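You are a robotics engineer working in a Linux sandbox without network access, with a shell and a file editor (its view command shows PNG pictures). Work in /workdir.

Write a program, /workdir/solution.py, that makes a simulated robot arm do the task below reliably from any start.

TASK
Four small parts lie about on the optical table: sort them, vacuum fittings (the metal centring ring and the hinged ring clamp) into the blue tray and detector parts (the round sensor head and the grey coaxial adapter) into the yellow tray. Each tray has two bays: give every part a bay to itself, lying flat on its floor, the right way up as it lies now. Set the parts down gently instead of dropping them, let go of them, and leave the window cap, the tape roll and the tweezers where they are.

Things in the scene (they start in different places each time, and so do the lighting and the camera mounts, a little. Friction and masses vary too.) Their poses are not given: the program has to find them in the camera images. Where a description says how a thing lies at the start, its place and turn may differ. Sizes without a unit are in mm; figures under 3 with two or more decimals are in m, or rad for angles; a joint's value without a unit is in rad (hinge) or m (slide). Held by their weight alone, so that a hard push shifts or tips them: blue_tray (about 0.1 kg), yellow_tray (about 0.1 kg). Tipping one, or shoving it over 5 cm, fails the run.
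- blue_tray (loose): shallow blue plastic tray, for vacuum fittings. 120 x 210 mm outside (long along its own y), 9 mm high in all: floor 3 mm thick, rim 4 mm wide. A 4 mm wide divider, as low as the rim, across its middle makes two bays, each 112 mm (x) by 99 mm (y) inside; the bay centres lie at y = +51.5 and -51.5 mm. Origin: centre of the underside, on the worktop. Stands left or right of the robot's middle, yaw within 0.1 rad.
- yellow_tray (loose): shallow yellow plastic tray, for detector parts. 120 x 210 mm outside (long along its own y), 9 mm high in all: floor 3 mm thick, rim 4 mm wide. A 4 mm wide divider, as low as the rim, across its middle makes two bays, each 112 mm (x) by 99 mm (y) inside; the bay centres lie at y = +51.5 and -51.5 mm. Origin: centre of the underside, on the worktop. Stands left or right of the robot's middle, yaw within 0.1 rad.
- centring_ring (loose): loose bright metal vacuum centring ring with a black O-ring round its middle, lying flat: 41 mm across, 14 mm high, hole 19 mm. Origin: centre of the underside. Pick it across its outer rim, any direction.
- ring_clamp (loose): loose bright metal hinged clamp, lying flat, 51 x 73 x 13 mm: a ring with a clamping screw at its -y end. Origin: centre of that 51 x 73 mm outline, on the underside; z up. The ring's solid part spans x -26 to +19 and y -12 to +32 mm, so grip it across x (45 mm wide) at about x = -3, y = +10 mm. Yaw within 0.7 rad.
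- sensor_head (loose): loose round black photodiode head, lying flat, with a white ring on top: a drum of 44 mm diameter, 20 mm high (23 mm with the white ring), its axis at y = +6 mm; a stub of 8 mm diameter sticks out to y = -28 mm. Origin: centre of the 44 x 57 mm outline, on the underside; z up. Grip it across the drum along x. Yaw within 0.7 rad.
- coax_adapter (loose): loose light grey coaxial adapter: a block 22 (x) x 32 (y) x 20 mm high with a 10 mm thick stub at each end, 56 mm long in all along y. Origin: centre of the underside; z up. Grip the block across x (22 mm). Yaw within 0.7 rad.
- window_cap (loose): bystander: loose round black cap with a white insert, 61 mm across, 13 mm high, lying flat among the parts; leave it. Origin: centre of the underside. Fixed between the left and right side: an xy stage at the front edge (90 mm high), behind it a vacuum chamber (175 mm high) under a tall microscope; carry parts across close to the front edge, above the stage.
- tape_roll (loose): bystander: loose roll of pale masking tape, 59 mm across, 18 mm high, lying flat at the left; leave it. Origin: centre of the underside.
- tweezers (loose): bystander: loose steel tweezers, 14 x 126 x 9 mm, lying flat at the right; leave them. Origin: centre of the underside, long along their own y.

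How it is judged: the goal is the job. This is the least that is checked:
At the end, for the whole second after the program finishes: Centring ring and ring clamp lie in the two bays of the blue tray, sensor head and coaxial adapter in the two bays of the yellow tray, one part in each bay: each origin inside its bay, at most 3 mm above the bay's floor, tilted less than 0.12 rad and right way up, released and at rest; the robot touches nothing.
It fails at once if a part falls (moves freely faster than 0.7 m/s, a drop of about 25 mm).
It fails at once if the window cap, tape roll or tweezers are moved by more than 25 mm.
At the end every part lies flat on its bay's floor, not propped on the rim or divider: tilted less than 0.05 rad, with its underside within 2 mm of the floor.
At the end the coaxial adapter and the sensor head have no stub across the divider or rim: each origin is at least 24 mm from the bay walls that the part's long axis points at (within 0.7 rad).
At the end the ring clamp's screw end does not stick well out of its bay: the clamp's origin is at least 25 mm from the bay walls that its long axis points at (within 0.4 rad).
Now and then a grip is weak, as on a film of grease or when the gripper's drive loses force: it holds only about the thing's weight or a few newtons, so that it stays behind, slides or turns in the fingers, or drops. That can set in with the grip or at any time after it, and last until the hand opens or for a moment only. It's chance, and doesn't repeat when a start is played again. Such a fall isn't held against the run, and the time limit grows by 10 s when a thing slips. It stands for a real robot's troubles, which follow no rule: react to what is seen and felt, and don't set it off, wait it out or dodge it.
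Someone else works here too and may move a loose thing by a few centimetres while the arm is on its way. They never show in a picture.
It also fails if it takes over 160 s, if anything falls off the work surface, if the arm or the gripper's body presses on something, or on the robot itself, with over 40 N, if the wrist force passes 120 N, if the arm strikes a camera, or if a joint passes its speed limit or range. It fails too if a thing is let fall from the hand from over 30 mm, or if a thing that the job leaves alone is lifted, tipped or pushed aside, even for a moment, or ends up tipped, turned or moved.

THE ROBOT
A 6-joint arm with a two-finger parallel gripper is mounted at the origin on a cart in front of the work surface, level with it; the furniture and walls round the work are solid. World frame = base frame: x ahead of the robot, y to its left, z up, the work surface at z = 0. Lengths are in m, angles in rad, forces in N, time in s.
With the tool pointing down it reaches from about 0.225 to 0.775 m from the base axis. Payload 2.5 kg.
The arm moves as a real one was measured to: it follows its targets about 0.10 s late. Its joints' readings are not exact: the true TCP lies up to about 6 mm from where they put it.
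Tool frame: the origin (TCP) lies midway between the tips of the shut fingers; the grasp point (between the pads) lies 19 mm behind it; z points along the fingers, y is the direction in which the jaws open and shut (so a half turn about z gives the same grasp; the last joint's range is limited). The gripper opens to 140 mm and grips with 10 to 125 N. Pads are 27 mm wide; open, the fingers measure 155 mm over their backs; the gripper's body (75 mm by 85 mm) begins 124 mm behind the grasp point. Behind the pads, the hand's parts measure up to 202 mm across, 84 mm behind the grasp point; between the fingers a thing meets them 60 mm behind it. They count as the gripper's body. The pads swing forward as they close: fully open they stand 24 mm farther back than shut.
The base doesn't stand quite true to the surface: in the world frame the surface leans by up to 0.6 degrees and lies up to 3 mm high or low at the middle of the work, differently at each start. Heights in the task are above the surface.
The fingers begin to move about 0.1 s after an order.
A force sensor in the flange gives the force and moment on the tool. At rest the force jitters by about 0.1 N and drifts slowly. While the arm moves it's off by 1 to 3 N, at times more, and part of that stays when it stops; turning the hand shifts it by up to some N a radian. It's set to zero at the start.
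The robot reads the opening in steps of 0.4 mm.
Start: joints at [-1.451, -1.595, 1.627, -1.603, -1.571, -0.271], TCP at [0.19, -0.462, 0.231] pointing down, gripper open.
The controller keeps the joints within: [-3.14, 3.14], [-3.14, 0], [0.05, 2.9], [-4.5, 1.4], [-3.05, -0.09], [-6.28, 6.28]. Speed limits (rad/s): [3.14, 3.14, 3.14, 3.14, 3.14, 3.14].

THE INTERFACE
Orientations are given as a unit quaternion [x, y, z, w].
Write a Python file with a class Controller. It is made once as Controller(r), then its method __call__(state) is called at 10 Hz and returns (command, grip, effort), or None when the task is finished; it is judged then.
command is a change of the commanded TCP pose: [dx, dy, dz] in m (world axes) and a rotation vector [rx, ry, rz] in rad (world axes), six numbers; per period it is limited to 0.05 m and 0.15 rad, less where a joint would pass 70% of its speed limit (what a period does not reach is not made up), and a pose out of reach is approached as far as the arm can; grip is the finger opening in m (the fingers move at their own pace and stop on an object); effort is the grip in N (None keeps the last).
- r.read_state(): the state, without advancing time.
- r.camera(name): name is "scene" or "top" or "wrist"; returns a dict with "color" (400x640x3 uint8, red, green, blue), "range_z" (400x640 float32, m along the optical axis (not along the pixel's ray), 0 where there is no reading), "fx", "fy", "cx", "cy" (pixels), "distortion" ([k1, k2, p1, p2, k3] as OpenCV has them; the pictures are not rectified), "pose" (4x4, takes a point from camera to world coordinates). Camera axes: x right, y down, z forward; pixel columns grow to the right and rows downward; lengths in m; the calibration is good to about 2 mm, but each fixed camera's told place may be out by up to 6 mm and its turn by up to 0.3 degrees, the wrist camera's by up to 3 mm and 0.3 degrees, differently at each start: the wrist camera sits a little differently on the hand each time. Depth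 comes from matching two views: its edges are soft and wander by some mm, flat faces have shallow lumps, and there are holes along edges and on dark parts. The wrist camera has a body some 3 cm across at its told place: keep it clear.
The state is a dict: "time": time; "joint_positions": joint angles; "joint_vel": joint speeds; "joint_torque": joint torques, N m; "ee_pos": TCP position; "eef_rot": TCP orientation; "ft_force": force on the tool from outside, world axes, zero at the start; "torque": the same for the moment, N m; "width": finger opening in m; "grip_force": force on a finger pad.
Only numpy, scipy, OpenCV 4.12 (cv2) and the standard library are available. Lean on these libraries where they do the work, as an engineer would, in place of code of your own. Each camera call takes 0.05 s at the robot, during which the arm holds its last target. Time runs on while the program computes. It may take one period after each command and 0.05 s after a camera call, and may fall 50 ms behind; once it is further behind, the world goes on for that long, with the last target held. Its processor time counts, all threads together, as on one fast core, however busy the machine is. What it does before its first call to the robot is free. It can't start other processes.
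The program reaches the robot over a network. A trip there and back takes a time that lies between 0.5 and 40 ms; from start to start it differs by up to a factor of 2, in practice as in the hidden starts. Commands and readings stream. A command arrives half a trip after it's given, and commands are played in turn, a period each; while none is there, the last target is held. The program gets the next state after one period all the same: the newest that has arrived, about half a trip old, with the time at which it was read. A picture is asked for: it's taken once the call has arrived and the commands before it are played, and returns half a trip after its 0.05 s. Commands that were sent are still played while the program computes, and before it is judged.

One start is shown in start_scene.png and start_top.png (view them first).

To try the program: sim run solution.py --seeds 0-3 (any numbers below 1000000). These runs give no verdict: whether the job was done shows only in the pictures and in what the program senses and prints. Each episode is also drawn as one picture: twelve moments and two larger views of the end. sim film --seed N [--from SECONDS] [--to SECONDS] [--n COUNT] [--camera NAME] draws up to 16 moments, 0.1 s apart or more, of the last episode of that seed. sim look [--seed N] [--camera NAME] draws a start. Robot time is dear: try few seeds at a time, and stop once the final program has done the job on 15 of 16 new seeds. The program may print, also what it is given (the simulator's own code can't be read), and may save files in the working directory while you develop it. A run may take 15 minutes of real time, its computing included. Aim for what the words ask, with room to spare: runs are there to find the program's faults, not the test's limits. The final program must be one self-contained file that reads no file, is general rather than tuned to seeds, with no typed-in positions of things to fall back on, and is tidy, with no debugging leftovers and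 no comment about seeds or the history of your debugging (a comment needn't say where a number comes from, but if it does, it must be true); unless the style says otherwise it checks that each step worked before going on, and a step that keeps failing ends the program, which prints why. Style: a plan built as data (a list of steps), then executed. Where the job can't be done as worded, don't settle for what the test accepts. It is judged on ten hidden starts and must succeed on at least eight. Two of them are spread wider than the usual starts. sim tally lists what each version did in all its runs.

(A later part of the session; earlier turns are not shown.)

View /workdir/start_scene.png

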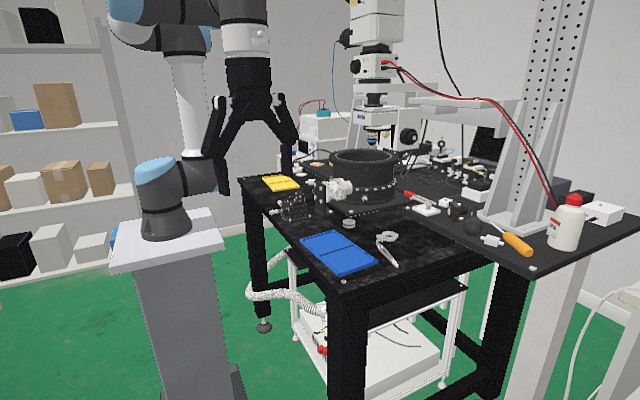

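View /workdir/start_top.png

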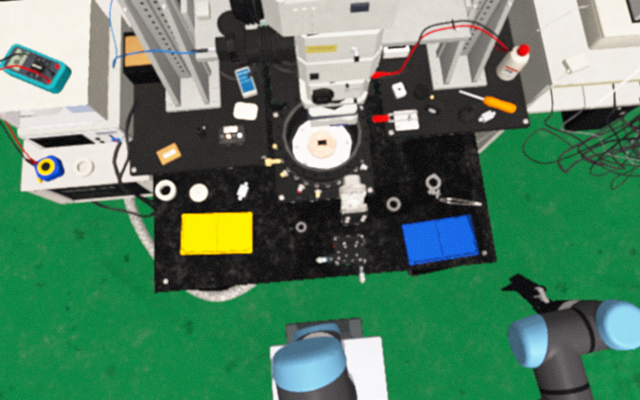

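```bash
cd /workdir; cat > solution.py <<'E'
"""Sort four small parts into the bays of two trays.

The wrist camera's depth pictures are levelled into height maps, in which the
parts are recognised by their shape and the trays by their colour. The job is a
list of steps. Each step checks its result; when one fails, the rest of the list
is rebuilt, and when it keeps failing the program stops and says why.

Units are m, rad, N and s. "Height" is measured from the table, "z" in the world
frame. "Heading" is the direction of the tool's x axis, the camera's side; the
tool always points down.
"""
from collections import Counter, namedtuple
from dataclasses import dataclass

import cv2
import numpy as np
from scipy import ndimage
from scipy.optimize import least_squares
from scipy.spatial.transform import Rotation

MM = 0.001
PERIOD = 0.1

# The work area.
MAP_ORIGIN = np.array([0.28, -0.62])
CELL = 2 * MM
MAP_SHAPE = (260, 620)
SURVEY_STATIONS = ((0.44, -0.33), (0.55, -0.33), (0.43, 0.02), (0.44, 0.31), (0.55, 0.31))
SURVEY_HEIGHT = 0.20
LANE_X = 0.40                   # where to cross, close to the front edge
LANE_ENDS = (-0.21, 0.10)
HOVER = 0.048                   # fingertip height for short moves and close looks
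CEILING = 0.26                  # a way that would have to go higher is blocked

# The hand.
FULL_OPENING = 0.14
PAD_HALF_WIDTH = 13.5 * MM
PAD_THICKNESS = 9 * MM
CAMERA_IN_TOOL = (0.086, -0.017)
EFFORT = 40.0
TIP_GAP = 2.5 * MM              # from the fingertips down to a gripped part's underside

# Motion.
SPEED = 0.35
ACCELERATION = 0.9
TURN_RADIUS = 0.27              # path length that one radian of turn counts as
BUMP_FORCE = 25.0

# The trays.
TRAY_HALF = np.array([60, 105]) * MM
BAY_HALF = np.array([56, 49.5]) * MM
BAY_CENTRES = (np.array([0, 51.5 * MM]), np.array([0, -51.5 * MM]))
TRAY_FLOOR = 3 * MM

MAX_FAILURES = 4


# ---------------------------------------------------------------- geometry

def turn(angle):
    c, s = np.cos(angle), np.sin(angle)
    return np.array([[c, -s], [s, c]])


def wrap(angle):
    return (angle + np.pi) % (2 * np.pi) - np.pi


@dataclass
class Pose:
    """Place and turn on the table, with the underside's height and tilt."""
    xy: np.ndarray
    yaw: float
    base: float = 0.0
    tilt: float = 0.0
    score: float = 1.0

    def to_world(self, local):
        return self.xy + local @ turn(self.yaw).T

    def to_local(self, world):
        return (world - self.xy) @ turn(self.yaw)


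def cell_centres(cells):
    return MAP_ORIGIN + (np.asarray(cells) + 0.5) * CELL


def window(centre, radius):
    """Slices that cut a square out of a map."""
    low = np.clip((centre - radius - MAP_ORIGIN) / CELL, 0, MAP_SHAPE).astype(int)
    high = np.clip((centre + radius - MAP_ORIGIN) / CELL, 0, MAP_SHAPE).astype(int)
    return slice(low[0], high[0]), slice(low[1], high[1])


def rasterise(xy, values):
    """Map of the largest value in each cell, NaN where there is none."""
    cells = np.floor((xy - MAP_ORIGIN) / CELL).astype(int)
    inside = np.all((cells >= 0) & (cells < MAP_SHAPE), axis=1)
    grid = np.full(MAP_SHAPE[0] * MAP_SHAPE[1], -np.inf, np.float32)
    np.maximum.at(grid, np.ravel_multi_index(cells[inside].T, MAP_SHAPE),
                  values[inside].astype(np.float32))
    return np.where(np.isfinite(grid), grid, np.nan).reshape(MAP_SHAPE)


def pad_swing(opening):
    """How far the fingertips stand behind the TCP: they ride on 100 mm links."""
    return 0.1 * (1 - np.sqrt(1 - (opening / 0.2 - 0.05) ** 2))


def hand_blocks(opening):
    """The hand as blocks: centre x, y, half size x, y, and height above the TCP."""
    return [(0, 0, PAD_HALF_WIDTH, opening / 2 + PAD_THICKNESS, 0.0),
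            (0, 0, 0.021, opening / 2 + 0.034, 0.062),
            (0, 0, 0.040, 0.068, 0.130),
            (CAMERA_IN_TOOL[0], -CAMERA_IN_TOOL[1], 0.030, 0.030, 0.195),
            (0, 0, 0.060, 0.060, 0.220)]


def lowest_height(obstacles, xy, heading, blocks, margin):
    """Lowest TCP height at which the blocks, widened by the margin, clear the obstacles."""
    local = (obstacles[:, :2] - xy) @ turn(heading)
    lowest = -np.inf
    for x, y, half_x, half_y, bottom in blocks:
        under = (abs(local[:, 0] - x) < half_x + margin) & (abs(local[:, 1] - y) < half_y + margin)
        lowest = max(lowest, obstacles[under, 2].max(initial=-np.inf) - bottom)
    return lowest


# ------------------------------------------------------------------ shapes

class Shape:
    """A thing seen from above, with its origin at the point where it is gripped.

    Sizes are given in mm: rings as (outer radius, inner radius, height) and boxes
    as (x from, x to, y from, y to, height).
    """
    HALF = 60

    def __init__(self, rings=(), boxes=(), symmetry=None, width=0, twist=0.0, tray=None):
        x, y = np.mgrid[-self.HALF:self.HALF + 1, -self.HALF:self.HALF + 1]
        heights = np.zeros(x.shape, np.float32)
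        for outer, inner, height in rings:
            heights[(np.hypot(x, y) <= outer) & (np.hypot(x, y) >= inner)] = height * MM
        for x0, x1, y0, y1, height in boxes:
            box = (x >= x0) & (x <= x1) & (y >= y0) & (y <= y1)
            heights[box] = np.maximum(heights[box], height * MM)
        self.heights = ndimage.gaussian_filter(heights, 1.3)
        self.distance = ndimage.distance_transform_edt(~ndimage.binary_fill_holes(heights > 0)) * MM
        self.outline = np.argwhere(heights > 0) * MM - self.HALF * MM
        self.middle = (self.outline.min(axis=0) + self.outline.max(axis=0)) / 2
        self.reach = np.linalg.norm(self.outline, axis=1).max()
        self.top = float(heights.max())
        self.width = width * MM     # between the pads
        self.twist = twist          # how far the jaws may be turned from its x axis
        self.tray = tray
        self.round = symmetry is None
        yaws = [0.0] if self.round else np.arange(0, symmetry, np.pi / 12)
        self.templates = [self._template(yaw) for yaw in yaws]

    def sample(self, image, local):
        return ndimage.map_coordinates(image, (local / MM + self.HALF).T, order=1, mode="nearest")

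    def _template(self, yaw):
        n = int(self.reach / CELL) + 3
        grid = np.mgrid[-n:n + 1, -n:n + 1].reshape(2, -1).T * CELL @ turn(yaw)
        heights = self.sample(self.heights, grid).reshape(2 * n + 1, -1)
        mask = (self.sample(self.distance, grid) < 5 * MM).reshape(2 * n + 1, -1)
        return yaw, (heights * mask / MM).astype(np.float32), mask.astype(np.float32)


SHAPES = {
    "centring ring": Shape(rings=[(20, 13, 14)], width=41, twist=np.pi / 2, tray="blue"),
    "ring clamp": Shape(rings=[(22, 14, 12.5)],
                        boxes=[(-6, 6, 19, 26, 12.5), (-8, 8, -38, -19, 11.5), (-13, 29, -35, -29, 9),
                               (9, 16, -38, -26, 11.5), (16, 22, -46, -18, 8)],
                        symmetry=2 * np.pi, width=45, twist=0.2, tray="blue"),
    "sensor head": Shape(rings=[(22, 0, 20), (13, 0, 23), (8, 0, 21)], boxes=[(-4, 4, -34, -21, 13)],
                         symmetry=2 * np.pi, width=44, twist=0.6, tray="yellow"),
    "coaxial adapter": Shape(boxes=[(-11, 11, -16, 16, 20), (-5, 5, -28, 28, 15)],
                             symmetry=np.pi, width=22, tray="yellow"),
    "window cap": Shape(rings=[(30, 0, 12)]),
    "tape roll": Shape(rings=[(29, 18, 18)]),
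}
PARTS = [name for name, shape in SHAPES.items() if shape.tray]
TRAYS = ("blue", "yellow")


# -------------------------------------------------------------- perception

Match = namedtuple("Match", "gain name pose")
_rays = {}


def unproject(picture, max_step):
    """World points of a picture's pixels, and which of them lie on a smooth surface."""
    depth = picture["range_z"]
    lens = (picture["fx"], picture["fy"], picture["cx"], picture["cy"])
    if lens not in _rays:
        matrix = np.array([[lens[0], 0, lens[2]], [0, lens[1], lens[3]], [0, 0, 1]])
        pixels = np.indices(depth.shape, np.float32)[::-1].reshape(2, -1).T.copy()
        rays = cv2.undistortPoints(pixels[:, None], matrix, np.asarray(picture["distortion"]))
        _rays[lens] = np.dstack([rays.reshape(*depth.shape, 2), np.ones_like(depth)])
    depth = cv2.medianBlur(depth, 3)
    pose = np.asarray(picture["pose"], np.float32)
    points = cv2.transform(_rays[lens] * depth[..., None], pose[:3])
    step = cv2.morphologyEx(depth, cv2.MORPH_GRADIENT, np.ones((3, 3), np.uint8))
    return points, (depth > 0) & (step < max_step)


def fit_table(points):
    """The plane z = a x + b y + c that most points near z = 0 lie on."""
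    points = points[(abs(points[:, 2]) < 0.025) & (points[:, 0] > MAP_ORIGIN[0])]
    if len(points) < 2000:
        raise StepFailed("the table is not in view")
    points = points[::len(points) // 2000].astype(float)
    design = np.c_[points[:, :2], np.ones(len(points))]
    triples = np.random.default_rng(0).integers(len(points), size=(150, 3))
    planes = (np.linalg.pinv(design[triples]) @ points[triples, 2, None])[..., 0]
    errors = design @ planes.T - points[:, 2, None]
    votes = (abs(errors) < MM).sum(axis=0) - (errors > 2 * MM).sum(axis=0)
    plane = planes[np.argmax(votes)]
    for _ in range(3):
        near = abs(design @ plane - points[:, 2]) < 1.2 * MM
        plane = np.linalg.lstsq(design[near], points[near, 2], rcond=None)[0]
    return plane


def correlate(image, kernel):
    return cv2.filter2D(image, -1, kernel, borderType=cv2.BORDER_CONSTANT)


def fit_shape(shape, xy, heights, guess):
    """Refine a pose against measured heights; its score is the share of relief explained."""
    near = np.linalg.norm(xy - guess.xy, axis=1) < shape.reach + 8 * MM
    xy, heights = xy[near], heights[near]
    near = shape.sample(shape.distance, guess.to_local(xy)) < 5 * MM
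    if near.sum() < 300:
        return Pose(guess.xy, guess.yaw, guess.base, score=0.0)
    stride = max(1, near.sum() // 2000)
    xy, heights = xy[near][::stride], heights[near][::stride]

    def model(q):
        return shape.sample(shape.heights, Pose(q[:2] * MM + guess.xy, guess.yaw + q[2] / 30).to_local(xy))

    q = least_squares(lambda q: (model(q) + guess.base - heights) / MM + q[3], np.full(4, 0.1),
                      loss="soft_l1", f_scale=1.5, diff_step=1e-2, xtol=1e-3, max_nfev=20).x
    relief = model(q)
    pose = Pose(q[:2] * MM + guess.xy, wrap(guess.yaw + q[2] / 30))
    pose.score = 1 - np.var(heights - relief) / max(np.var(relief), 1e-9)

    top = (relief > 0.55 * shape.top) & (heights - relief > guess.base - 0.6 * shape.top)
    if top.sum() < 30:
        pose.score = 0.0
        return pose
    design = np.c_[pose.to_local(xy[top]), np.ones(top.sum())]
    excess = (heights - relief)[top]
    plane = least_squares(lambda p: design @ p - excess, [0, 0, np.median(excess)],
                          jac=lambda p: design, loss="soft_l1", f_scale=0.7 * MM).x
    pose.base, pose.tilt = plane[2], np.hypot(*plane[:2])
    return pose


def identify(matches):
    """Give each thing its best match, and each place one thing."""
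    found = {}
    for _, name, pose in sorted(matches, key=lambda match: -match.gain):
        if name not in found and all(np.linalg.norm(pose.xy - other.xy) > 25 * MM for other in found.values()):
            found[name] = pose
    return found


class View:
    """A wrist picture, turned into heights above the table, with the hand left out."""

    def __init__(self, picture, tcp, heading, opening, holding):
        points, smooth = unproject(picture, 9 * MM)
        self.eye = picture["pose"][:3, 3]
        to_hand = np.eye(3, 4, dtype=np.float32)
        to_hand[:2, :2] = turn(heading).T
        to_hand[:, 3] = -to_hand[:, :3] @ tcp
        x, y, z = cv2.split(cv2.transform(points, to_hand))
        measured = picture["range_z"] > 0
        hand = measured & (abs(x) < 0.03) & (abs(y) < opening / 2 + 0.04) & (z > -3 * MM)
        load = np.zeros_like(hand)
        if holding:
            hand &= (abs(y) > opening / 2 - MM) & (abs(x) < 0.018) | (z > 0.035)
            load = measured & (np.hypot(x, y) < 0.055) & (z > -0.02)
        hand, load = (cv2.dilate(mask.view(np.uint8), np.ones((13, 13), np.uint8)) > 0 for mask in (hand, load))
        self.all_points = points[smooth & ~hand]

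        free = smooth & ~hand & ~load
        points = points[free]
        red, green, blue = picture["color"][free].astype(np.float32).T
        self.tints = {"blue": np.minimum(blue - red, 3 * (blue - green)),
                      "yellow": np.minimum(red, green) - blue}
        self.plane = fit_table(points[np.maximum(*self.tints.values()) < 70])
        self.xy = points[:, :2]
        self.heights = points[:, 2] - self.xy @ self.plane[:2] - self.plane[2]
        self.map = rasterise(self.xy, np.maximum(self.heights, -5 * MM))

    def match_shapes(self, area, min_score, max_base):
        """Likely poses of all known things within an area of the map."""
        corner = np.array([area[0].start, area[1].start])
        weight = np.isfinite(self.map[area]).astype(np.float32)
        data = np.nan_to_num(self.map[area]) / np.float32(MM)
        matches = []
        for name, shape in SHAPES.items():
            gains = np.zeros(data.shape, np.float32)
            details = np.zeros((3, *data.shape), np.float32)
            for yaw, template, mask in shape.templates:
                count = correlate(weight, mask) + 1e-3
                mean = correlate(weight, template) / count
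                squares = correlate(weight, template ** 2)
                base = correlate(data, mask) / count - mean
                relief = squares - count * mean ** 2
                error = correlate(data ** 2, mask) - 2 * correlate(data, template) + squares - count * base ** 2
                gain = relief - error
                better = ((gain > np.maximum(gains, min_score * relief)) & (count > 0.5 * mask.sum())
                          & (relief > 0.4 * np.var(template[mask > 0]) * mask.sum())
                          & (base > -3) & (base < max_base / MM))
                gains[better] = gain[better]
                details[0][better] = yaw
                details[1][better] = base[better] * MM
                details[2][better] = gain[better] / relief[better]
            for i, j in np.argwhere((gains > 0) & (gains == ndimage.maximum_filter(gains, 21))):
                yaw, base, score = details[:, i, j].astype(float)
                pose = Pose(cell_centres(corner + (i, j)), yaw, base, score=score)
                matches.append(Match(gains[i, j] * score, name, pose))
        return matches

    def find_tray(self, colour):
        """The tray's pose, scored by how much of it is in view, or None."""
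        low = (self.heights > -3 * MM) & (self.heights < 10 * MM)
        tint = self.tints[colour]
        strong = low & (tint > 60)
        if strong.sum() < 3000:
            return None
        painted = (tint > 0.5 * np.percentile(tint[strong], 75)) & (self.heights > 1.5 * MM)
        known = self.heights < 10 * MM
        area = window(np.median(self.xy[strong], axis=0), 0.22)
        votes = np.nan_to_num(rasterise(self.xy[known], np.where(painted[known], 1, -1))[area])
        grid = np.moveaxis(np.mgrid[-62:63, -62:63], 0, -1) * CELL
        best = None
        for yaw in np.linspace(-0.36, 0.36, 37):
            outside = (abs(grid @ turn(yaw)) - TRAY_HALF).max(axis=-1)
            kernel = np.clip(0.5 - outside / CELL, 0, 1).astype(np.float32)
            _, score, _, (j, i) = cv2.minMaxLoc(correlate(votes, kernel / kernel.sum()))
            if best is None or score > best.score:
                best = Pose(cell_centres((area[0].start + i, area[1].start + j)), yaw, score=score)
        return best if best.score > 0.25 else None


def camera_offset(picture, state):
    """How far the wrist camera's told place is out across the tool, judged by the open pads."""
    points, smooth = unproject(picture, 9 * MM)
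    x, y, z = ((points[smooth] - state["ee_pos"]) @ Rotation.from_quat(state["eef_rot"]).as_matrix()).T
    pads = (z > -0.075) & (z < -0.04) & (abs(x) < 0.025) & (abs(abs(y) - state["width"] / 2) < 0.015)
    if pads.sum() < 300:
        raise StepFailed("the fingers are not in view")
    edge = np.percentile(x[pads], 97)
    faces = pads & (x < edge - 5 * MM) & (x > edge - 20 * MM)
    sides = [y[faces & (y * side > 0)] for side in (1, -1)]
    if min(map(len, sides)) < 50:
        raise StepFailed("the pads are not in view")
    offset = np.array([PAD_HALF_WIDTH - edge, -(np.median(sides[0]) + np.median(sides[1])) / 2])
    return np.clip(offset, -4 * MM, 4 * MM)


def tall_fixtures(picture):
    """Points (x, y, height) on the tall equipment, from the top camera."""
    points, smooth = unproject(picture, 0.04)
    points = points[ndimage.binary_erosion(smooth) & (points[..., 2] > 0.14) & (points[..., 0] > 0.5)]
    heights = np.nan_to_num(rasterise(points[:, :2], points[:, 2]))
    return obstacle_points(ndimage.maximum_filter(heights, 11), 0.1, 5)


def obstacle_points(heights, threshold, stride):
    """Points (x, y, height) of a map's high cells, thinned out by the stride."""
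    heights = ndimage.maximum_filter(heights, stride)[::stride, ::stride]
    high = heights > threshold
    return np.c_[cell_centres(np.argwhere(high) * stride), heights[high]]


# ---------------------------------------------------------------- the plan

Step = namedtuple("Step", "action target", defaults=[None])
Grasp = namedtuple("Grasp", "xy heading opening tip_height")


class StepFailed(Exception):
    """A step did not reach its aim; `part` names a part that has to be done again."""

    def __init__(self, reason, part=None):
        super().__init__(reason)
        self.part = part


class Blocked(StepFailed):
    """There is no room for the fingers beside a part."""


SETUP = [Step("calibrate_camera"), Step("survey"), Step("touch_table")]
INSPECTION = [Step("inspect")]


def job(part):
    return [Step(action, part) for action in ("approach", "grasp", "lift", "carry", "set_down", "check")]


def sorting_plan(poses, start):
    """One job for each part, always going on to the nearest."""
    steps, left = [], list(PARTS)
    while left:
        part = min(left, key=lambda name: np.linalg.norm(poses[name].xy - start))
        left.remove(part)
        steps += job(part)
        start = poses[SHAPES[part].tray].xy
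    return steps + INSPECTION


def revised_plan(failed, failure, rest):
    """The steps to go on with after a failure."""
    part = failure.part
    if part is None:
        return [failed] + rest
    others = [step for step in rest if step.target not in (part, None)]
    again = [Step("find", part)] + job(part)
    if isinstance(failure, Blocked):
        return others + again + INSPECTION
    return [Step("let_go", part)] + again + others + INSPECTION


# ---------------------------------------------------------- the controller

class Controller:
    """Steps are generators that yield one pose change for each control period."""

    def __init__(self, r):
        self.robot = r
        self.state = None
        self.target = None              # commanded x, y, z, heading
        self.grip = FULL_OPENING
        self.mount = np.zeros(3)        # correction of the camera's place, tool frame
        self.map = np.zeros(MAP_SHAPE, np.float32)
        self.fixtures = np.empty((0, 3))
        self.planes = []                # (where seen, table plane)
        self.poses = {}                 # of parts and trays, as last seen
        self.chosen = None              # the grasp under way
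        self.held = None                # name of the part in the hand
        self.in_hand = None             # its pose relative to the TCP
        self.askew = False              # whether it has slid or turned in the fingers
        self.program = self.run()

    def __call__(self, state):
        self.state = state
        if self.target is None:
            self.target = np.r_[self.tcp, self.heading]
        change = next(self.program, None)
        if change is None:
            return None
        self.target = self.target + change
        return np.r_[change[:3], 0, 0, change[3]], float(self.grip), EFFORT

    def run(self):
        if (yield from self.execute(SETUP)):
            if (yield from self.execute(sorting_plan(self.poses, self.tcp[:2]))):
                print("All four parts lie in their bays.")

    def execute(self, steps):
        failures = Counter()
        while steps:
            step, steps = steps[0], steps[1:]
            arguments = [] if step.target is None else [step.target]
            try:
                yield from getattr(self, step.action)(*arguments)
            except StepFailed as failure:
                label = " ".join([step.action, *arguments])
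                print(f"{self.state['time']:.1f} s: {label}: {failure}")
                failures[step] += 1
                if failures[step] >= MAX_FAILURES:
                    print(f"Giving up: '{label}' failed {MAX_FAILURES} times, last because {failure}.")
                    return False
                steps = revised_plan(step, failure, steps)
        return True

    # ----- steps

    def calibrate_camera(self):
        """Map the tall equipment and correct the wrist camera's place across the tool."""
        yield from self.wait(1)
        self.fixtures = tall_fixtures(self.robot.camera("top"))
        self.mount[:2] = camera_offset(self.robot.camera("wrist"), self.state)

    def survey(self):
        """Look over the whole table for the parts and the trays."""
        matches, trays = [], {}
        for station in self.stations():
            view = yield from self.look_from(station)
            matches += view.match_shapes(window(np.array(station), 0.3), 0.6, 6 * MM)
            for colour in TRAYS:
                tray = view.find_tray(colour)
                if tray and (colour not in trays or tray.score > trays[colour].score):
                    trays[colour] = tray
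        self.poses.update(identify(matches), **trays)
        missing = [name for name in (*PARTS, *TRAYS) if name not in self.poses]
        if missing:
            raise StepFailed("not found: " + ", ".join(missing))

    def touch_table(self):
        """Correct the camera's place along the tool by feeling for a bare spot of the table."""
        self.grip = 0.0
        yield from self.travel(self.bare_spot(), HOVER, 0.0)
        self.look()
        spot = self.target[:2]
        if self.map[window(spot, 0.025)].max() > 3 * MM:
            raise StepFailed("the spot to touch is not bare")
        table = self.table_z(spot)
        yield from self.move_z(table + 6 * MM)
        contact = yield from self.feel_down(table - 7 * MM, 0.006, 2.0)
        yield from self.move_z(table + HOVER, settle=0)
        if contact is None or abs(contact - table) > 5.5 * MM:
            raise StepFailed("the table was not felt where it was seen")
        self.mount[2] -= contact - table

    def find(self, part):
        """Search for a part, starting where it was last seen."""
        last = self.poses[part].xy
        nearby = (np.clip(last[0], 0.42, 0.52), last[1])
        stations = [nearby] + sorted(SURVEY_STATIONS, key=lambda s: np.linalg.norm(s - last))
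        self.grip = FULL_OPENING
        candidates = []
        for station in stations:
            view = yield from self.look_from(station)
            candidates += view.match_shapes(window(np.array(station), 0.3), 0.4, 0.1)
            pose = identify(candidates).get(part)
            if pose and pose.score > 0.7:
                break
        if not pose:
            raise StepFailed("it is nowhere to be seen")
        self.poses[part] = pose

    def approach(self, part):
        """Hover over the part with the jaws lined up, following it if it has been moved."""
        for _ in range(5):
            grasp = self.choose_grasp(part)
            self.grip = grasp.opening
            yield from self.travel(grasp.xy, HOVER + max(self.poses[part].base, 0), grasp.heading)
            self.locate(part, self.look())
            self.chosen = self.choose_grasp(part)
            if (np.linalg.norm(self.chosen.xy - grasp.xy) < 6 * MM
                    and abs(self.chosen.heading - grasp.heading) < 0.2):
                return
        raise StepFailed("it does not stay in one place", part)

    def grasp(self, part):
        shape, grasp = SHAPES[part], self.chosen
        table = self.table_z(grasp.xy)
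        z = table + grasp.tip_height + pad_swing(shape.width)
        self.grip = grasp.opening
        above = table + self.poses[part].base + 0.03
        yield from self.move([np.r_[grasp.xy, above, grasp.heading]])
        if (yield from self.feel_down(z, 0.025, 5.0)) is not None:
            raise StepFailed("the fingers met something on the way down", part)
        for opening in np.arange(grasp.opening, shape.width - 6 * MM, -8 * MM)[1:]:
            self.grip = opening
            yield from self.wait(1)
        self.grip = 0.0
        yield from self.wait(5)
        if abs(self.state["width"] - shape.width) > 5 * MM:
            raise StepFailed(f"the fingers shut to {self.state['width'] / MM:.0f} mm", part)
        if self.state["grip_force"] < EFFORT / 3:
            raise StepFailed("the grip is weak", part)
        pose = self.poses[part]
        self.held, self.askew = part, False
        self.in_hand = Pose(np.zeros(2), pose.yaw - grasp.heading, table + pose.base - z)

    def lift(self, part):
        """Raise the part a little and see that it has come along as it was gripped."""
        yield from self.move_z(self.target[2] + 0.022)
        self.look_in_hand(self.look())
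        if self.askew:
            raise StepFailed("it has slipped in the fingers", part)

    def carry(self, part):
        """Bring the part over a free bay, following the tray if it has been moved."""
        colour = SHAPES[part].tray
        for _ in range(4):
            xy, heading = self.choose_place(part)
            if (np.linalg.norm(xy - self.target[:2]) < 5 * MM and abs(heading - self.target[3]) < 0.1
                    and self.poses[colour].score > 0):
                return
            yield from self.travel(xy, HOVER + 0.01, heading)
            view = self.look()
            self.look_in_hand(view)
            tray = view.find_tray(colour)
            if tray is None:
                tray = (yield from self.look_from((LANE_X + 0.03, xy[1]))).find_tray(colour)
            if tray is None:
                raise StepFailed(f"the {colour} tray is not in view")
            self.poses[colour] = tray
        raise StepFailed(f"the {colour} tray does not stay in one place")

    def set_down(self, part):
        xy, heading = self.choose_place(part)
        yield from self.move([np.r_[xy, self.target[2], heading]], settle=0)
        yield from self.put_down(TRAY_FLOOR)

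    def check(self, part):
        """See that the part lies flat in its bay."""
        yield from self.move_z(self.table_z(self.target[:2]) + HOVER + 0.02)
        view = self.look()
        colour = SHAPES[part].tray
        self.poses[colour] = view.find_tray(colour) or self.poses[colour]
        self.verify(part, view)

    def inspect(self):
        """A last look at both trays, the nearer one first."""
        self.grip = FULL_OPENING
        for colour in sorted(TRAYS, key=lambda name: np.linalg.norm(self.poses[name].xy - self.tcp[:2])):
            yield from self.travel(self.poses[colour].xy - (0.02, 0), 0.12, 0.0)
            view = self.look()
            tray = view.find_tray(colour)
            if tray is None:
                raise StepFailed(f"the {colour} tray is not in view")
            self.poses[colour] = tray
            for part in PARTS:
                if SHAPES[part].tray == colour:
                    self.verify(part, view)

    def let_go(self, part):
        """Get the hand empty and clear after a failure."""
        if self.held:
            yield from self.put_down(max(self.poses[part].base, 0))
        elif self.grip == 0:
            self.grip = self.chosen.opening
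            yield from self.wait(4)
        yield from self.move_z(max(self.target[2], self.table_z(self.target[:2]) + HOVER), settle=0)

    # ----- seeing

    def look(self):
        """Take a wrist picture and bring the height map up to date."""
        picture = dict(self.robot.camera("wrist"))
        picture["pose"] = np.array(picture["pose"], float)
        picture["pose"][:3, 3] += Rotation.from_quat(self.state["eef_rot"]).apply(self.mount)
        view = View(picture, self.tcp, self.heading, self.state["width"], self.held is not None)
        seen = np.isfinite(view.map)
        nearby = ndimage.maximum_filter(np.nan_to_num(view.map, nan=-1), 3)
        self.map = np.where(seen, view.map, np.where(nearby > -1, nearby, self.map))
        self.planes.append((self.tcp[:2], view.plane))
        return view

    def look_from(self, station):
        yield from self.travel(np.array(station), SURVEY_HEIGHT, 0.0)
        return self.look()

    def stations(self):
        return SURVEY_STATIONS if self.tcp[1] < 0 else SURVEY_STATIONS[::-1]

    def locate(self, part, view):
        """Measure a part's pose near where it was last seen."""
        last = self.poses[part]
        pose = identify(view.match_shapes(window(last.xy, 0.11), 0.4, last.base + 0.01)).get(part)
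        if pose is None:
            raise StepFailed(f"the {part} is not where it was", part)
        self.poses[part] = fit_shape(SHAPES[part], view.xy, view.heights, pose)

    def verify(self, part, view):
        self.locate(part, view)
        pose, shape = self.poses[part], SHAPES[part]
        outline = self.poses[shape.tray].to_local(pose.to_world(shape.outline))
        if max((BAY_HALF - abs(outline - centre)).min() for centre in BAY_CENTRES) < 3 * MM:
            raise StepFailed(f"the {part} is not well inside a bay", part)
        if pose.tilt > 0.1 or abs(pose.base - TRAY_FLOOR) > 3 * MM:
            raise StepFailed(f"the {part} does not lie flat", part)

    def look_in_hand(self, view):
        """Measure how the part sits in the fingers, and note whether it has slipped."""
        shape, hand, last = SHAPES[self.held], Pose(self.tcp[:2], self.heading), self.in_hand
        underside = self.tcp[2] + last.base
        # What lies below the part is drawn back along its ray, so that the part seems to stand on it.
        rays = view.all_points - view.eye
        points = view.eye + rays * np.minimum(1, (underside - view.eye[2]) / rays[:, 2:])
        pose = fit_shape(shape, points[:, :2], points[:, 2] - underside,
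                         Pose(hand.to_world(last.xy), last.yaw + hand.yaw))
        self.askew = pose.score < 0.5 or pose.tilt > 0.15 or abs(pose.base) > 3 * MM
        if not self.askew:
            yaw = last.yaw if shape.round else pose.yaw - hand.yaw
            self.in_hand = Pose(hand.to_local(pose.xy), yaw, last.base + min(pose.base + MM, 0))

    def table_z(self, xy):
        """The table's z, from the nearest and newest picture of it."""
        if not self.planes:
            return 0.0
        _, plane = min(self.planes[::-1], key=lambda seen: int(np.linalg.norm(seen[0] - xy) / 0.04))
        return plane[:2] @ xy + plane[2]

    # ----- choosing

    def bare_spot(self):
        """The nearest place with bare table all round it."""
        room = ndimage.distance_transform_edt((abs(self.map) < 2.5 * MM) & (self.map != 0)) * CELL
        spots = cell_centres(np.argwhere(room >= min(0.05, 0.9 * room.max())))
        return spots[np.argmin(np.linalg.norm(spots - (0.5, self.tcp[1]), axis=1))]

    def surroundings(self, xy):
        """Points (x, y, height) of everything near a place."""
        area = window(xy, 0.14)
        high = self.map[area] > 2 * MM
        cells = np.argwhere(high) + (area[0].start, area[1].start)
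        return np.r_[np.c_[cell_centres(cells), self.map[area][high]], self.fixtures]

    def choose_grasp(self, part):
        """The heading and opening that leave the most room, with the tips as low as they can go."""
        shape, pose = SHAPES[part], self.poses[part]
        obstacles = self.surroundings(pose.xy)
        own = shape.sample(shape.distance, pose.to_local(obstacles[:, :2])) < 4 * MM
        obstacles = obstacles[~own | (obstacles[:, 2] > pose.base + shape.top + 0.02)]
        tall = obstacles[obstacles[:, 2] > 0.03]
        close = obstacles[np.linalg.norm(obstacles[:, :2] - pose.xy, axis=1) < 0.06]
        across = self.target[3] if shape.round else pose.yaw + np.pi / 2
        twists = np.linspace(-shape.twist, shape.twist, 2 * round(shape.twist / 0.15) + 1)
        lowest_tip = max(pose.base, 0) + TIP_GAP
        options = []
        for twist in twists:
            for heading in wrap(across + twist + np.array([0, np.pi])):
                cost = 0.5 * abs(heading) + 0.3 * abs(heading - self.target[3])
                cost += 0 if shape.round else 4 * abs(twist)
                for gap, margin, penalty in ((9, 7, 0), (7, 4, 2), (5, 2.5, 4), (3.5, 1.5, 7)):
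                    opening = shape.width + 2 * gap * MM
                    fingers, *body = hand_blocks(opening)
                    tip = max(lowest_tip, lowest_height(close, pose.xy, heading, [fingers], margin * MM) + 1.5 * MM)
                    if (tip < pose.base + shape.top - 5 * MM
                            and lowest_height(tall, pose.xy, heading, body, 2 * margin * MM) < tip - 6 * MM):
                        options.append((cost + penalty + (tip - lowest_tip) / MM,
                                        Grasp(pose.xy, heading, opening, tip)))
        if not options:
            raise Blocked("there is no room for the fingers", part)
        return min(options, key=lambda option: option[0])[1]

    def choose_place(self, part):
        """TCP place and heading that put the part in the middle of a free bay, lengthwise."""
        shape, tray = SHAPES[part], self.poses[SHAPES[part].tray]
        others = [tray.to_local(self.poses[name].xy) for name in PARTS if name != part]
        bays = [tray.to_world(centre) for centre in BAY_CENTRES
                if not any(np.all(abs(other - centre) < BAY_HALF) for other in others)]
        lengthwise = 0.0 if shape.round else (np.pi / 2 - self.in_hand.yaw + np.pi / 2) % np.pi - np.pi / 2
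        middle = np.zeros(2) if shape.round else shape.middle
        options = []
        for bay in bays:
            obstacles = self.surroundings(bay)
            obstacles = obstacles[obstacles[:, 2] > 0.03]
            for extra in (0, np.pi, np.pi / 2, -np.pi / 2):
                heading = wrap(tray.yaw + lengthwise + extra)
                xy = bay - turn(heading) @ self.in_hand.to_world(middle)
                if lowest_height(obstacles, xy, heading, hand_blocks(shape.width + 0.014), 0.01) < 0:
                    options.append((np.linalg.norm(xy - self.target[:2]) + abs(extra), xy, heading))
        if not options:
            raise StepFailed(f"the {shape.tray} tray has no free bay")
        return min(options, key=lambda option: option[0])[1:]

    # ----- moving

    @property
    def tcp(self):
        return np.asarray(self.state["ee_pos"], float)

    @property
    def heading(self):
        x_axis = Rotation.from_quat(self.state["eef_rot"]).apply([1, 0, 0])
        return np.arctan2(x_axis[1], x_axis[0])

    def wait(self, periods):
        for _ in range(periods):
            yield np.zeros(4)

    def move(self, waypoints, settle=3):
        """Follow waypoints (x, y, z, heading) smoothly, watching the load and the wrist force."""
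        path = np.array([self.target, *waypoints])
        along = np.r_[0, np.cumsum(np.linalg.norm(np.diff(path, axis=0) * (1, 1, 1, TURN_RADIUS), axis=1) + 1e-9)]
        speed = min(SPEED, np.sqrt(along[-1] * ACCELERATION))
        steady = np.linspace(0, along[-1], int(np.ceil(along[-1] / speed / PERIOD)) + 1)
        ramp = int(np.ceil(speed / ACCELERATION / PERIOD))
        progress = np.convolve(np.r_[steady, np.full(ramp, along[-1])], np.ones(ramp) / ramp, "full")
        progress = progress[1:len(steady) + ramp - 1]
        poses = np.transpose([np.interp(progress, along, column) for column in path.T])
        force = np.array(self.state["ft_force"])
        for pose in [*poses, *[path[-1]] * settle]:
            yield pose - self.target
            self.watch_load()
            if np.linalg.norm(self.state["ft_force"] - force) > BUMP_FORCE and path[-1, 2] <= self.target[2]:
                yield np.r_[self.tcp - self.target[:3], 0] + (0, 0, 0.01, 0)
                yield from self.wait(3)
                raise StepFailed("the hand bumped into something")
        if settle and np.linalg.norm(self.tcp - self.target[:3]) > 3 * MM:
            yield from self.wait(3)
            self.target = np.r_[self.tcp, self.target[3] + wrap(self.heading - self.target[3])]
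            if np.linalg.norm(self.tcp - path[-1, :3]) > 3 * MM:
                raise StepFailed("the arm did not arrive")

    def move_z(self, z, settle=3):
        yield from self.move([np.r_[self.target[:2], z, self.target[3]]], settle)

    def travel(self, xy, height, heading):
        """Go to a place by the best of a few routes, keeping low but clear of the equipment."""
        start = self.target[:2]
        routes = [[start, xy],
                  [start, (LANE_X, start[1]), (LANE_X, xy[1]), xy],
                  [start, (LANE_X, np.clip(start[1], *LANE_ENDS)), (LANE_X, np.clip(xy[1], *LANE_ENDS)), xy]]
        obstacles = np.r_[obstacle_points(self.map, 0.03, 4), self.fixtures]
        cost, path = min((self.clear_path(np.array(route), height, heading, obstacles) for route in routes),
                         key=lambda option: option[0])
        if not np.isfinite(cost):
            raise StepFailed("the way is blocked")
        yield from self.move(path)

    def clear_path(self, route, height, heading, obstacles):
        """Cost and waypoints of a route, lifted over whatever stands in its way."""
        along = np.r_[0, np.cumsum(np.linalg.norm(np.diff(route, axis=0), axis=1) + 1e-6)]
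        count = int(max(along[-1] / 0.01, abs(heading - self.target[3]) / 0.1)) + 2
        steps = np.linspace(0, along[-1], count)
        xy = np.transpose([np.interp(steps, along, column) for column in route.T])
        headings = np.linspace(self.target[3], heading, count)
        blocks = hand_blocks(self.state["width"] if self.held else max(self.grip, self.state["width"]))
        if self.held:
            reach = SHAPES[self.held].reach
            blocks.append((0, 0, reach, SHAPES[self.held].width / 2 + 8 * MM, -reach if self.askew else -5 * MM))
        needed = np.array([lowest_height(obstacles, *place, blocks, 0.015) for place in zip(xy, headings)]) + 0.018
        needed = np.maximum(needed, HOVER)
        slopes = (needed - abs(steps[:, None] - steps)).max(axis=1)
        table = np.linspace(self.table_z(route[0]), self.table_z(route[-1]), count)
        direct = np.linspace(self.target[2], table[-1] + height, count)
        z = np.maximum(table + slopes, direct)
        path = np.r_[np.c_[xy, z, headings], [[*route[-1], direct[-1], heading]]]
        cost = along[-1] + 6 * max(needed.max(), min(height, self.target[2]))
        return (cost if needed.max() < CEILING else np.inf), path

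    def feel_down(self, z, speed, limit):
        """Sink to z. On feeling the force limit, stop and return the z at which it was felt."""
        start = self.state["ft_force"][2]
        periods = int(np.ceil(max(self.target[2] - z, 0) / speed / PERIOD))
        for _ in range(periods + 2):
            yield np.array([0, 0, np.clip(z - self.target[2], -speed * PERIOD, 0), 0])
            self.watch_load()
            if self.state["ft_force"][2] - start > limit:
                contact = self.tcp[2]
                yield np.array([0, 0, contact - self.target[2], 0])
                return contact
        return None

    def watch_load(self):
        """Notice at once when the part has left the fingers."""
        if self.held and self.state["width"] < SHAPES[self.held].width - 10 * MM:
            part, self.held = self.held, None
            self.poses[part] = Pose(self.tcp[:2], 0.0)
            raise StepFailed("it has dropped from the fingers", part)

    def put_down(self, floor):
        """Lower the held part until it is felt to stand on the given height, and release it."""
        part = self.held
        z = self.table_z(self.target[:2]) + floor - self.in_hand.base
        if self.askew:
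            yield from self.wait(2)
            yield from self.feel_down(z + 3 * MM, 0.02, 12.0)
        else:
            yield from self.move_z(z + 5 * MM)
        yield from self.feel_down(z - 2.5 * MM, 0.007, 2.0)
        hand = Pose(self.tcp[:2], self.heading)
        self.poses[part] = Pose(hand.to_world(self.in_hand.xy), self.in_hand.yaw + hand.yaw, floor)
        self.held = None
        width = self.state["width"]
        for extra in (2, 6, 12):
            self.grip = width + extra * MM
            yield from self.wait(1)
        yield from self.wait(2)
E
cat > t1.py <<'E'
from v import *
import glob,time,solution as S
for f in sorted(glob.glob('d/s_*')):
  d,log=pickle.load(open(f,'rb'));print(f)
  fx=S.tall_fixtures(d[0][1]);print(len(fx),fx[:,0].min(), fx[fx[:,2]>.22][:,0].min())
  for t,c,s in d:
    if t[0] not in 'RML':continue
    t0=time.process_time()
    v=S.View(c,s['ee_pos'],0.,s['width'],False);t1=time.process_time()
    m=v.match_shapes(S.window(s['ee_pos'][:2],.3),.4,.1);t2=time.process_time()
    tr={k:v.find_tray(k) for k in S.TRAYS};t3=time.process_time()
    print(t,'%.2f %.2f %.2f'%(t1-t0,t2-t1,t3-t2),(S.camera_offset(c,s)*1e3).round(1) if s['width']>.13 else '',{k:(p.xy.round(4),round(p.yaw,2),round(p.score,2)) for k,p in tr.items() if p})
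    idn=S.identify(m)
    for g,n,p in sorted(m,key=lambda x:-x.gain):
      q=S.fit_shape(S.SHAPES[n],v.xy,v.heights,p)
      print('   ','*' if idn.get(n) is p else ' ','%-16s %6d'%(n,g),p.xy.round(3),'%.2f b%.1f s%.2f'%(p.yaw,p.base*1e3,p.score),'->',q.xy.round(4),'%.2f b%.1f t%.3f s%.2f'%(q.yaw,q.base*1e3,q.tilt,q.score))
E
python3 t1.py
```

```text
d/s_2158007.pkl
450 0.571 0.641
R 0.31 3.51 0.28 [-0.7  2.4] {'blue': (array([ 0.409, -0.367]), np.float64(0.12), 1.0)}
    * coaxial adapter   21838 [ 0.543 -0.405] 2.36 b0.6 s0.86 -> [ 0.5427 -0.4055] 2.43 b-0.5 t0.041 s0.92
    * centring ring     10958 [ 0.549 -0.305] 0.00 b0.8 s0.86 -> [ 0.5492 -0.3052] 0.01 b-0.5 t0.009 s0.89
      coaxial adapter    4992 [ 0.581 -0.167] 1.83 b-2.8 s0.48 -> [ 0.5799 -0.1649] 1.98 b-7.1 t0.048 s0.56
R 0.21 3.33 0.27 [-0.6  2.5] {'blue': (array([ 0.409, -0.371]), np.float64(0.1), 1.0)}
    * coaxial adapter   21588 [ 0.541 -0.407] 2.36 b1.0 s0.86 -> [ 0.5413 -0.4073] 2.44 b-0.4 t0.024 s0.96
    * sensor head       10453 [ 0.555 -0.107] 1.31 b96.5 s0.49 -> [ 0.5549 -0.1063] 1.31 b92.6 t0.130 s-20.14
    * centring ring      9457 [ 0.549 -0.307] 0.00 b0.8 s0.81 -> [ 0.549  -0.3081] -0.13 b-0.7 t0.020 s0.85
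      coaxial adapter    5351 [ 0.561 -0.111] 0.00 b99.9 s0.46 -> [ 0.5606 -0.1068] 0.10 b96.2 t0.052 s-21.70
Rlow 0.18 3.38 0.28  {'blue': (array([ 0.411, -0.375]), np.float64(0.1), 0.37)}
    * coaxial adapter   19940 [ 0.541 -0.409] 2.36 b1.0 s0.85 -> [ 0.5416 -0.4088] 2.44 b-0.2 t0.031 s0.95
    * centring ring      9243 [ 0.549 -0.309] 0.00 b1.6 s0.80 -> [ 0.5484 -0.309 ] 0.07 b0.1 t0.007 s0.82
      sensor head        8801 [ 0.537 -0.407] 5.76 b-2.8 s0.50 -> [ 0.5365 -0.4044] -0.43 b-2.8 t0.144 s0.60
M 0.14 2.58 0.29 [-0.5  2.5] {'yellow': (array([0.425, 0.239]), np.float64(0.0), 1.0)}
    * sensor head       28287 [0.537 0.295] 6.02 b1.2 s0.88 -> [0.5375 0.2958] -0.31 b0.2 t0.026 s0.92
    * window cap        12190 [0.493 0.065] 0.00 b0.7 s0.78 -> [0.4933 0.0641] 0.02 b-0.5 t0.002 s0.88
L 0.15 3.16 0.30 [-0.4  2.5] {'yellow': (array([0.427, 0.237]), np.float64(0.0), 1.0)}
    * sensor head       38082 [0.541 0.293] 6.02 b1.2 s0.92 -> [0.5407 0.2931] -0.34 b0.0 t0.016 s0.97
    * tape roll         20253 [0.589 0.441] 0.00 b1.7 s0.83 -> [0.5891 0.4413] 0.12 b-0.0 t0.019 s0.85
    * ring clamp        11713 [0.495 0.435] 1.05 b0.2 s0.75 -> [0.4942 0.4355] 1.00 b-1.3 t0.023 s0.80
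    * window cap         9931 [0.497 0.063] 0.00 b0.7 s0.71 -> [0.4964 0.0621] 0.10 b-0.6 t0.005 s0.84
      sensor head        4729 [0.589 0.093] 3.93 b-2.8 s0.40 -> [0.5803 0.0952] -2.61 b-9.1 t0.037 s0.28
      coaxial adapter    4477 [0.497 0.079] 1.57 b-2.4 s0.41 -> [0.4969 0.0782] 1.55 b-7.7 t0.027 s0.45
    * coaxial adapter    4011 [0.579 0.097] 0.52 b-2.1 s0.40 -> [0.579  0.0932] 0.36 b-6.5 t0.145 s0.53
L 0.13 3.46 0.30 [-0.5  2.6] {'yellow': (array([0.427, 0.235]), np.float64(0.0), 0.96)}
    * tape roll         34506 [0.589 0.439] 0.00 b1.2 s0.83 -> [0.5895 0.4399] -0.01 b-0.1 t0.023 s0.81
    * sensor head       32904 [0.539 0.291] 6.02 b1.5 s0.88 -> [0.5407 0.2911] -0.37 b0.1 t0.011 s0.97
    * ring clamp        11180 [0.495 0.433] 1.05 b0.1 s0.75 -> [0.4946 0.4339] 0.97 b-1.4 t0.016 s0.78
    * window cap         9299 [0.497 0.059] 0.00 b0.6 s0.70 -> [0.4965 0.0598] -0.00 b-0.8 t0.002 s0.81
Llow 0.15 3.63 0.29  {'yellow': (array([0.429, 0.233]), np.float64(0.0), 0.57)}
    * sensor head       32204 [0.541 0.291] 6.02 b1.4 s0.90 -> [0.5413 0.2908] -0.36 b0.1 t0.012 s0.96
    * tape roll         25606 [0.591 0.439] 0.00 b2.4 s0.73 -> [0.5902 0.4392] -0.03 b0.2 t0.004 s0.74
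    * ring clamp         8724 [0.495 0.433] 1.05 b0.7 s0.66 -> [0.495  0.4339] 0.96 b-0.7 t0.011 s0.67
      sensor head        6679 [0.587 0.091] 3.93 b-2.6 s0.51 -> [0.5868 0.0974] -2.20 b-8.3 t0.098 s0.30
    * coaxial adapter    5125 [0.489 0.073] 2.09 b-2.7 s0.57 -> [0.4896 0.0754] 1.97 b-8.4 t0.062 s0.50
      coaxial adapter    4218 [0.585 0.103] 1.83 b-2.2 s0.41 -> [0.59   0.1016] 1.69 b-6.5 t0.110 s0.55
Lshut 0.13 3.27 0.23  {'yellow': (array([0.429, 0.231]), np.float64(0.0), 0.27)}
    * sensor head       29763 [0.543 0.291] 5.76 b0.9 s0.86 -> [0.5411 0.2908] -0.38 b0.1 t0.017 s0.96
    * tape roll         26541 [0.591 0.439] 0.00 b2.5 s0.73 -> [0.5901 0.4391] -0.08 b0.3 t0.006 s0.72
    * ring clamp         9361 [0.495 0.433] 1.05 b0.7 s0.68 -> [0.4952 0.4342] 0.94 b-0.8 t0.007 s0.71
      sensor head        6190 [0.589 0.093] 3.93 b-2.9 s0.48 -> [0.5881 0.0963] -2.34 b-8.1 t0.116 s0.22
    * coaxial adapter    4756 [0.501 0.075] 1.31 b-2.7 s0.55 -> [0.4986 0.0774] 1.48 b-8.7 t0.056 s0.48
      coaxial adapter    4287 [0.583 0.101] 1.31 b-2.2 s0.43 -> [0.5848 0.1021] 1.51 b-6.5 t0.129 s0.59
d/s_2158012.pkl
445 0.571 0.631
R 0.18 3.06 0.29 [-1.8  0.4] {'blue': (array([ 0.433, -0.399]), np.float64(0.04), 0.99)}
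    * sensor head       38845 [ 0.553 -0.359] 5.76 b1.5 s0.91 -> [ 0.5525 -0.3583] -0.46 b-0.1 t0.019 s0.96
    * coaxial adapter   23699 [ 0.563 -0.279] 2.62 b0.3 s0.89 -> [ 0.564  -0.2783] 2.66 b-0.4 t0.012 s0.96
      coaxial adapter    4603 [ 0.581 -0.163] 2.36 b-1.7 s0.44 -> [ 0.5798 -0.1595] 2.57 b-6.8 t0.103 s0.60
R 0.14 3.58 0.29 [-1.8  0.6] {'blue': (array([ 0.433, -0.401]), np.float64(0.04), 0.96)}
    * sensor head       33500 [ 0.553 -0.361] 5.76 b0.6 s0.92 -> [ 0.5531 -0.361 ] -0.51 b-0.3 t0.012 s0.94
    * coaxial adapter   18628 [ 0.563 -0.281] 2.62 b0.3 s0.83 -> [ 0.5638 -0.2805] 2.77 b-0.4 t0.022 s0.90
      sensor head       11686 [ 0.557 -0.113] 4.19 b95.8 s0.50 -> [ 0.5555 -0.1096] -1.89 b91.9 t0.133 s-17.60
      coaxial adapter    5119 [ 0.561 -0.115] 2.88 b98.9 s0.43 -> [ 0.5602 -0.1102] 3.06 b95.1 t0.049 s-23.20
Rlow 0.13 3.36 0.24  {'blue': (array([ 0.433, -0.401]), np.float64(0.02), 0.49)}
    * sensor head       30785 [ 0.553 -0.361] 4.97 b0.7 s0.88 -> [ 0.5523 -0.3614] -0.81 b0.1 t0.025 s0.96
    * coaxial adapter   20711 [ 0.563 -0.281] 2.62 b1.0 s0.86 -> [ 0.5632 -0.281 ] 2.69 b-0.3 t0.105 s0.91
M 0.11 2.36 0.26 [-1.8  0.5] {'yellow': (array([0.429, 0.321]), np.float64(-0.04), 0.96)}
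    * ring clamp        11623 [0.515 0.167] 5.76 b-0.0 s0.75 -> [0.5148 0.1667] -0.60 b-1.4 t0.011 s0.82
L 0.30 2.93 0.25 [-2.   0.6] {'yellow': (array([0.433, 0.321]), np.float64(-0.04), 0.99)}
    * ring clamp        12950 [0.517 0.165] 5.76 b0.0 s0.79 -> [0.5176 0.1647] -0.60 b-1.4 t0.018 s0.81
    * window cap         8027 [0.585 0.233] 0.00 b-0.1 s0.86 -> [0.5863 0.2336] -0.04 b-0.6 t0.014 s0.92
    * sensor head        4447 [0.591 0.095] 4.19 b-3.0 s0.41 -> [0.5831 0.0943] -2.37 b-9.2 t0.025 s0.58
      coaxial adapter    4321 [0.575 0.221] 0.79 b-2.8 s0.41 -> [0.574  0.2243] 0.58 b-8.1 t0.033 s0.56
      coaxial adapter    4307 [0.579 0.099] 2.36 b-2.5 s0.42 -> [0.5786 0.0961] 2.69 b-7.4 t0.020 s0.53
      window cap         1698 [0.591 0.087] 0.00 b0.9 s0.41 -> [0.5896 0.086 ] 0.09 b-0.4 t0.042 s0.39
L 0.14 3.30 0.30 [-1.8  0.5] {'yellow': (array([0.433, 0.319]), np.float64(-0.04), 1.0)}
    * tape roll         27910 [0.603 0.457] 0.00 b1.3 s0.78 -> [0.6038 0.4582] -0.08 b-0.3 t0.016 s0.75
    * window cap        12685 [0.587 0.231] 0.00 b0.5 s0.83 -> [0.5877 0.2316] 0.04 b-0.6 t0.008 s0.91
    * centring ring     10618 [0.609 0.349] 0.00 b1.0 s0.86 -> [0.6082 0.3489] -0.07 b-0.6 t0.008 s0.92
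    * ring clamp        10438 [0.517 0.163] 5.76 b-0.1 s0.74 -> [0.5177 0.163 ] -0.58 b-1.5 t0.030 s0.75
Llow 0.13 3.50 0.25  {'yellow': (array([0.433, 0.317]), np.float64(-0.06), 0.58)}
    * tape roll         33290 [0.605 0.457] 0.00 b1.8 s0.82 -> [0.6043 0.4577] 0.01 b-0.0 t0.008 s0.75
    * window cap        11379 [0.589 0.231] 0.00 b0.8 s0.77 -> [0.5881 0.2311] -0.00 b-0.6 t0.002 s0.89
    * ring clamp        10946 [0.519 0.163] 5.76 b0.6 s0.74 -> [0.5185 0.1621] -0.60 b-0.7 t0.033 s0.75
    * centring ring     10643 [0.609 0.347] 0.00 b1.7 s0.87 -> [0.6087 0.3475] -0.03 b0.1 t0.007 s0.93
    * sensor head        6209 [0.589 0.093] 2.36 b-3.0 s0.49 -> [0.5897 0.098 ] 2.13 b-8.4 t0.107 s0.32
      coaxial adapter    5198 [0.587 0.103] 1.83 b-2.7 s0.46 -> [0.5911 0.1034] 1.81 b-7.3 t0.139 s0.48
Lshut 0.12 3.34 0.26  {'yellow': (array([0.435, 0.321]), np.float64(-0.04), 0.3)}
    * tape roll         31979 [0.605 0.457] 0.00 b1.8 s0.82 -> [0.6044 0.4577] -0.00 b0.1 t0.014 s0.76
    * window cap        11959 [0.587 0.231] 0.00 b0.7 s0.78 -> [0.5881 0.2311] -0.06 b-0.6 t0.006 s0.91
    * centring ring     11038 [0.609 0.347] 0.00 b1.6 s0.87 -> [0.609  0.3475] -0.24 b0.1 t0.004 s0.91
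    * ring clamp        10945 [0.519 0.163] 5.76 b0.3 s0.74 -> [0.5185 0.162 ] -0.60 b-0.9 t0.030 s0.75
    * coaxial adapter    5546 [0.585 0.103] 1.83 b-3.0 s0.47 -> [0.5895 0.1031] 1.77 b-7.2 t0.111 s0.58
      sensor head        5524 [0.589 0.091] 4.19 b-2.8 s0.48 -> [0.5893 0.0985] -1.99 b-8.7 t0.105 s0.39
d/s_2158059.pkl
439 0.571 0.641
R 0.11 3.02 0.23 [-2.3  0.1] {'yellow': (array([ 0.415, -0.317]), np.float64(-0.04), 1.0)}
    * window cap         9896 [ 0.573 -0.363] 0.00 b-0.0 s0.83 -> [ 0.5745 -0.3627] -0.02 b-0.8 t0.005 s0.91
    * coaxial adapter    4113 [ 0.581 -0.167] 1.83 b-2.8 s0.44 -> [ 0.5797 -0.1653] 2.03 b-7.3 t0.035 s0.50
R 0.10 3.07 0.24 [-2.2  0.2] {'yellow': (array([ 0.415, -0.319]), np.float64(-0.04), 1.0)}
    * coaxial adapter   21645 [ 0.631 -0.247] 1.31 b-0.2 s0.88 -> [ 0.63   -0.2455] 1.26 b-0.7 t0.109 s0.94
    * window cap        13048 [ 0.575 -0.365] 0.00 b0.6 s0.81 -> [ 0.5756 -0.3654] -0.03 b-0.6 t0.010 s0.89
    * sensor head       10567 [ 0.555 -0.107] 1.05 b96.5 s0.50 -> [ 0.5545 -0.1071] 1.11 b92.2 t0.170 s-17.46
      coaxial adapter    5634 [ 0.563 -0.113] 0.00 b99.8 s0.48 -> [ 0.5624 -0.1101] -0.00 b96.0 t0.015 s-21.61
Rlow 0.11 3.14 0.24  {'yellow': (array([ 0.417, -0.315]), np.float64(-0.04), 0.41)}
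    * coaxial adapter   21315 [ 0.629 -0.247] 1.31 b1.3 s0.86 -> [ 0.6298 -0.2471] 1.33 b-0.2 t0.040 s0.92
    * window cap        10904 [ 0.575 -0.365] 0.00 b0.8 s0.74 -> [ 0.5755 -0.3656] 0.02 b-0.6 t0.005 s0.88
M 0.14 2.47 0.29 [-2.1  0.2] {'blue': (array([0.447, 0.349]), np.float64(-0.06), 0.82)}
    * sensor head       16904 [0.551 0.203] 3.67 b-1.1 s0.82 -> [0.5526 0.2033] -3.03 b0.0 t0.006 s0.97
    * ring clamp        14041 [0.483 0.145] 5.76 b-0.1 s0.82 -> [0.4837 0.1454] -0.58 b-1.5 t0.007 s0.84
      coaxial adapter    8090 [0.545 0.207] 2.88 b1.4 s0.63 -> [0.5459 0.2082] 2.92 b1.3 t0.138 s0.65
L 0.10 3.26 0.30 [-2.3  0.4] {'blue': (array([0.451, 0.349]), np.float64(-0.06), 1.0)}
    * sensor head       29209 [0.555 0.201] 0.52 b1.0 s0.84 -> [0.5555 0.2014] 0.50 b0.1 t0.010 s0.88
    * ring clamp        13071 [0.487 0.141] 5.76 b0.1 s0.79 -> [0.4863 0.1408] -0.55 b-1.2 t0.018 s0.80
      sensor head        5540 [0.589 0.093] 5.50 b-3.0 s0.44 -> [0.5844 0.0941] -0.51 b-8.8 t0.015 s0.38
    * coaxial adapter    4654 [0.577 0.091] 2.88 b-1.8 s0.41 -> [0.5785 0.0881] 2.97 b-6.5 t0.145 s0.59
L 0.14 3.55 0.25 [-2.   0.3] {'blue': (array([0.451, 0.345]), np.float64(-0.06), 0.92)}
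    * sensor head       29891 [0.555 0.201] 5.50 b1.0 s0.86 -> [0.5554 0.2006] -0.79 b0.2 t0.028 s0.91
    * tape roll         28869 [0.609 0.463] 0.00 b1.8 s0.78 -> [0.6098 0.4633] -0.02 b-0.0 t0.024 s0.78
    * centring ring     10257 [0.639 0.253] 0.00 b1.4 s0.84 -> [0.6397 0.2522] -0.15 b-0.4 t0.024 s0.91
    * ring clamp         9052 [0.489 0.139] 5.76 b-0.4 s0.71 -> [0.4876 0.1386] -0.59 b-1.5 t0.022 s0.76
Llow 0.14 3.25 0.30  {'blue': (array([0.453, 0.347]), np.float64(-0.06), 0.61)}
    * tape roll         28718 [0.611 0.461] 0.00 b1.6 s0.77 -> [0.6107 0.4627] 0.07 b0.1 t0.015 s0.72
    * sensor head       27036 [0.557 0.201] 0.26 b1.0 s0.82 -> [0.5559 0.1995] -0.16 b0.2 t0.028 s0.91
    * ring clamp         9737 [0.487 0.139] 5.76 b0.7 s0.71 -> [0.4877 0.1386] -0.58 b-0.7 t0.018 s0.61
    * centring ring      9296 [0.641 0.251] 0.00 b2.1 s0.80 -> [0.6405 0.2514] -0.15 b0.4 t0.010 s0.89
      sensor head        6951 [0.591 0.091] 3.93 b-2.8 s0.53 -> [0.5915 0.0955] -2.21 b-8.1 t0.110 s0.32
    * coaxial adapter    4880 [0.589 0.103] 1.83 b-2.9 s0.44 -> [0.5935 0.1015] 1.80 b-7.0 t0.116 s0.54
Lshut 0.16 3.65 0.31  {'blue': (array([0.453, 0.349]), np.float64(-0.06), 0.48)}
    * tape roll         29549 [0.611 0.461] 0.00 b1.5 s0.78 -> [0.6106 0.4627] -0.15 b0.1 t0.014 s0.73
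    * sensor head       28248 [0.557 0.199] 5.76 b1.1 s0.86 -> [0.5557 0.1993] -0.50 b0.1 t0.022 s0.89
    * ring clamp        11265 [0.487 0.139] 5.76 b0.9 s0.74 -> [0.4875 0.1387] -0.57 b-0.5 t0.018 s0.64
    * centring ring      8337 [0.641 0.251] 0.00 b2.3 s0.75 -> [0.6401 0.2511] 0.04 b0.5 t0.016 s0.88
      sensor head        6374 [0.591 0.091] 3.93 b-2.7 s0.51 -> [0.5909 0.0955] -2.20 b-8.1 t0.131 s0.31
    * coaxial adapter    4672 [0.589 0.103] 1.83 b-2.7 s0.43 -> [0.5926 0.1023] 1.79 b-7.2 t0.139 s0.48
```

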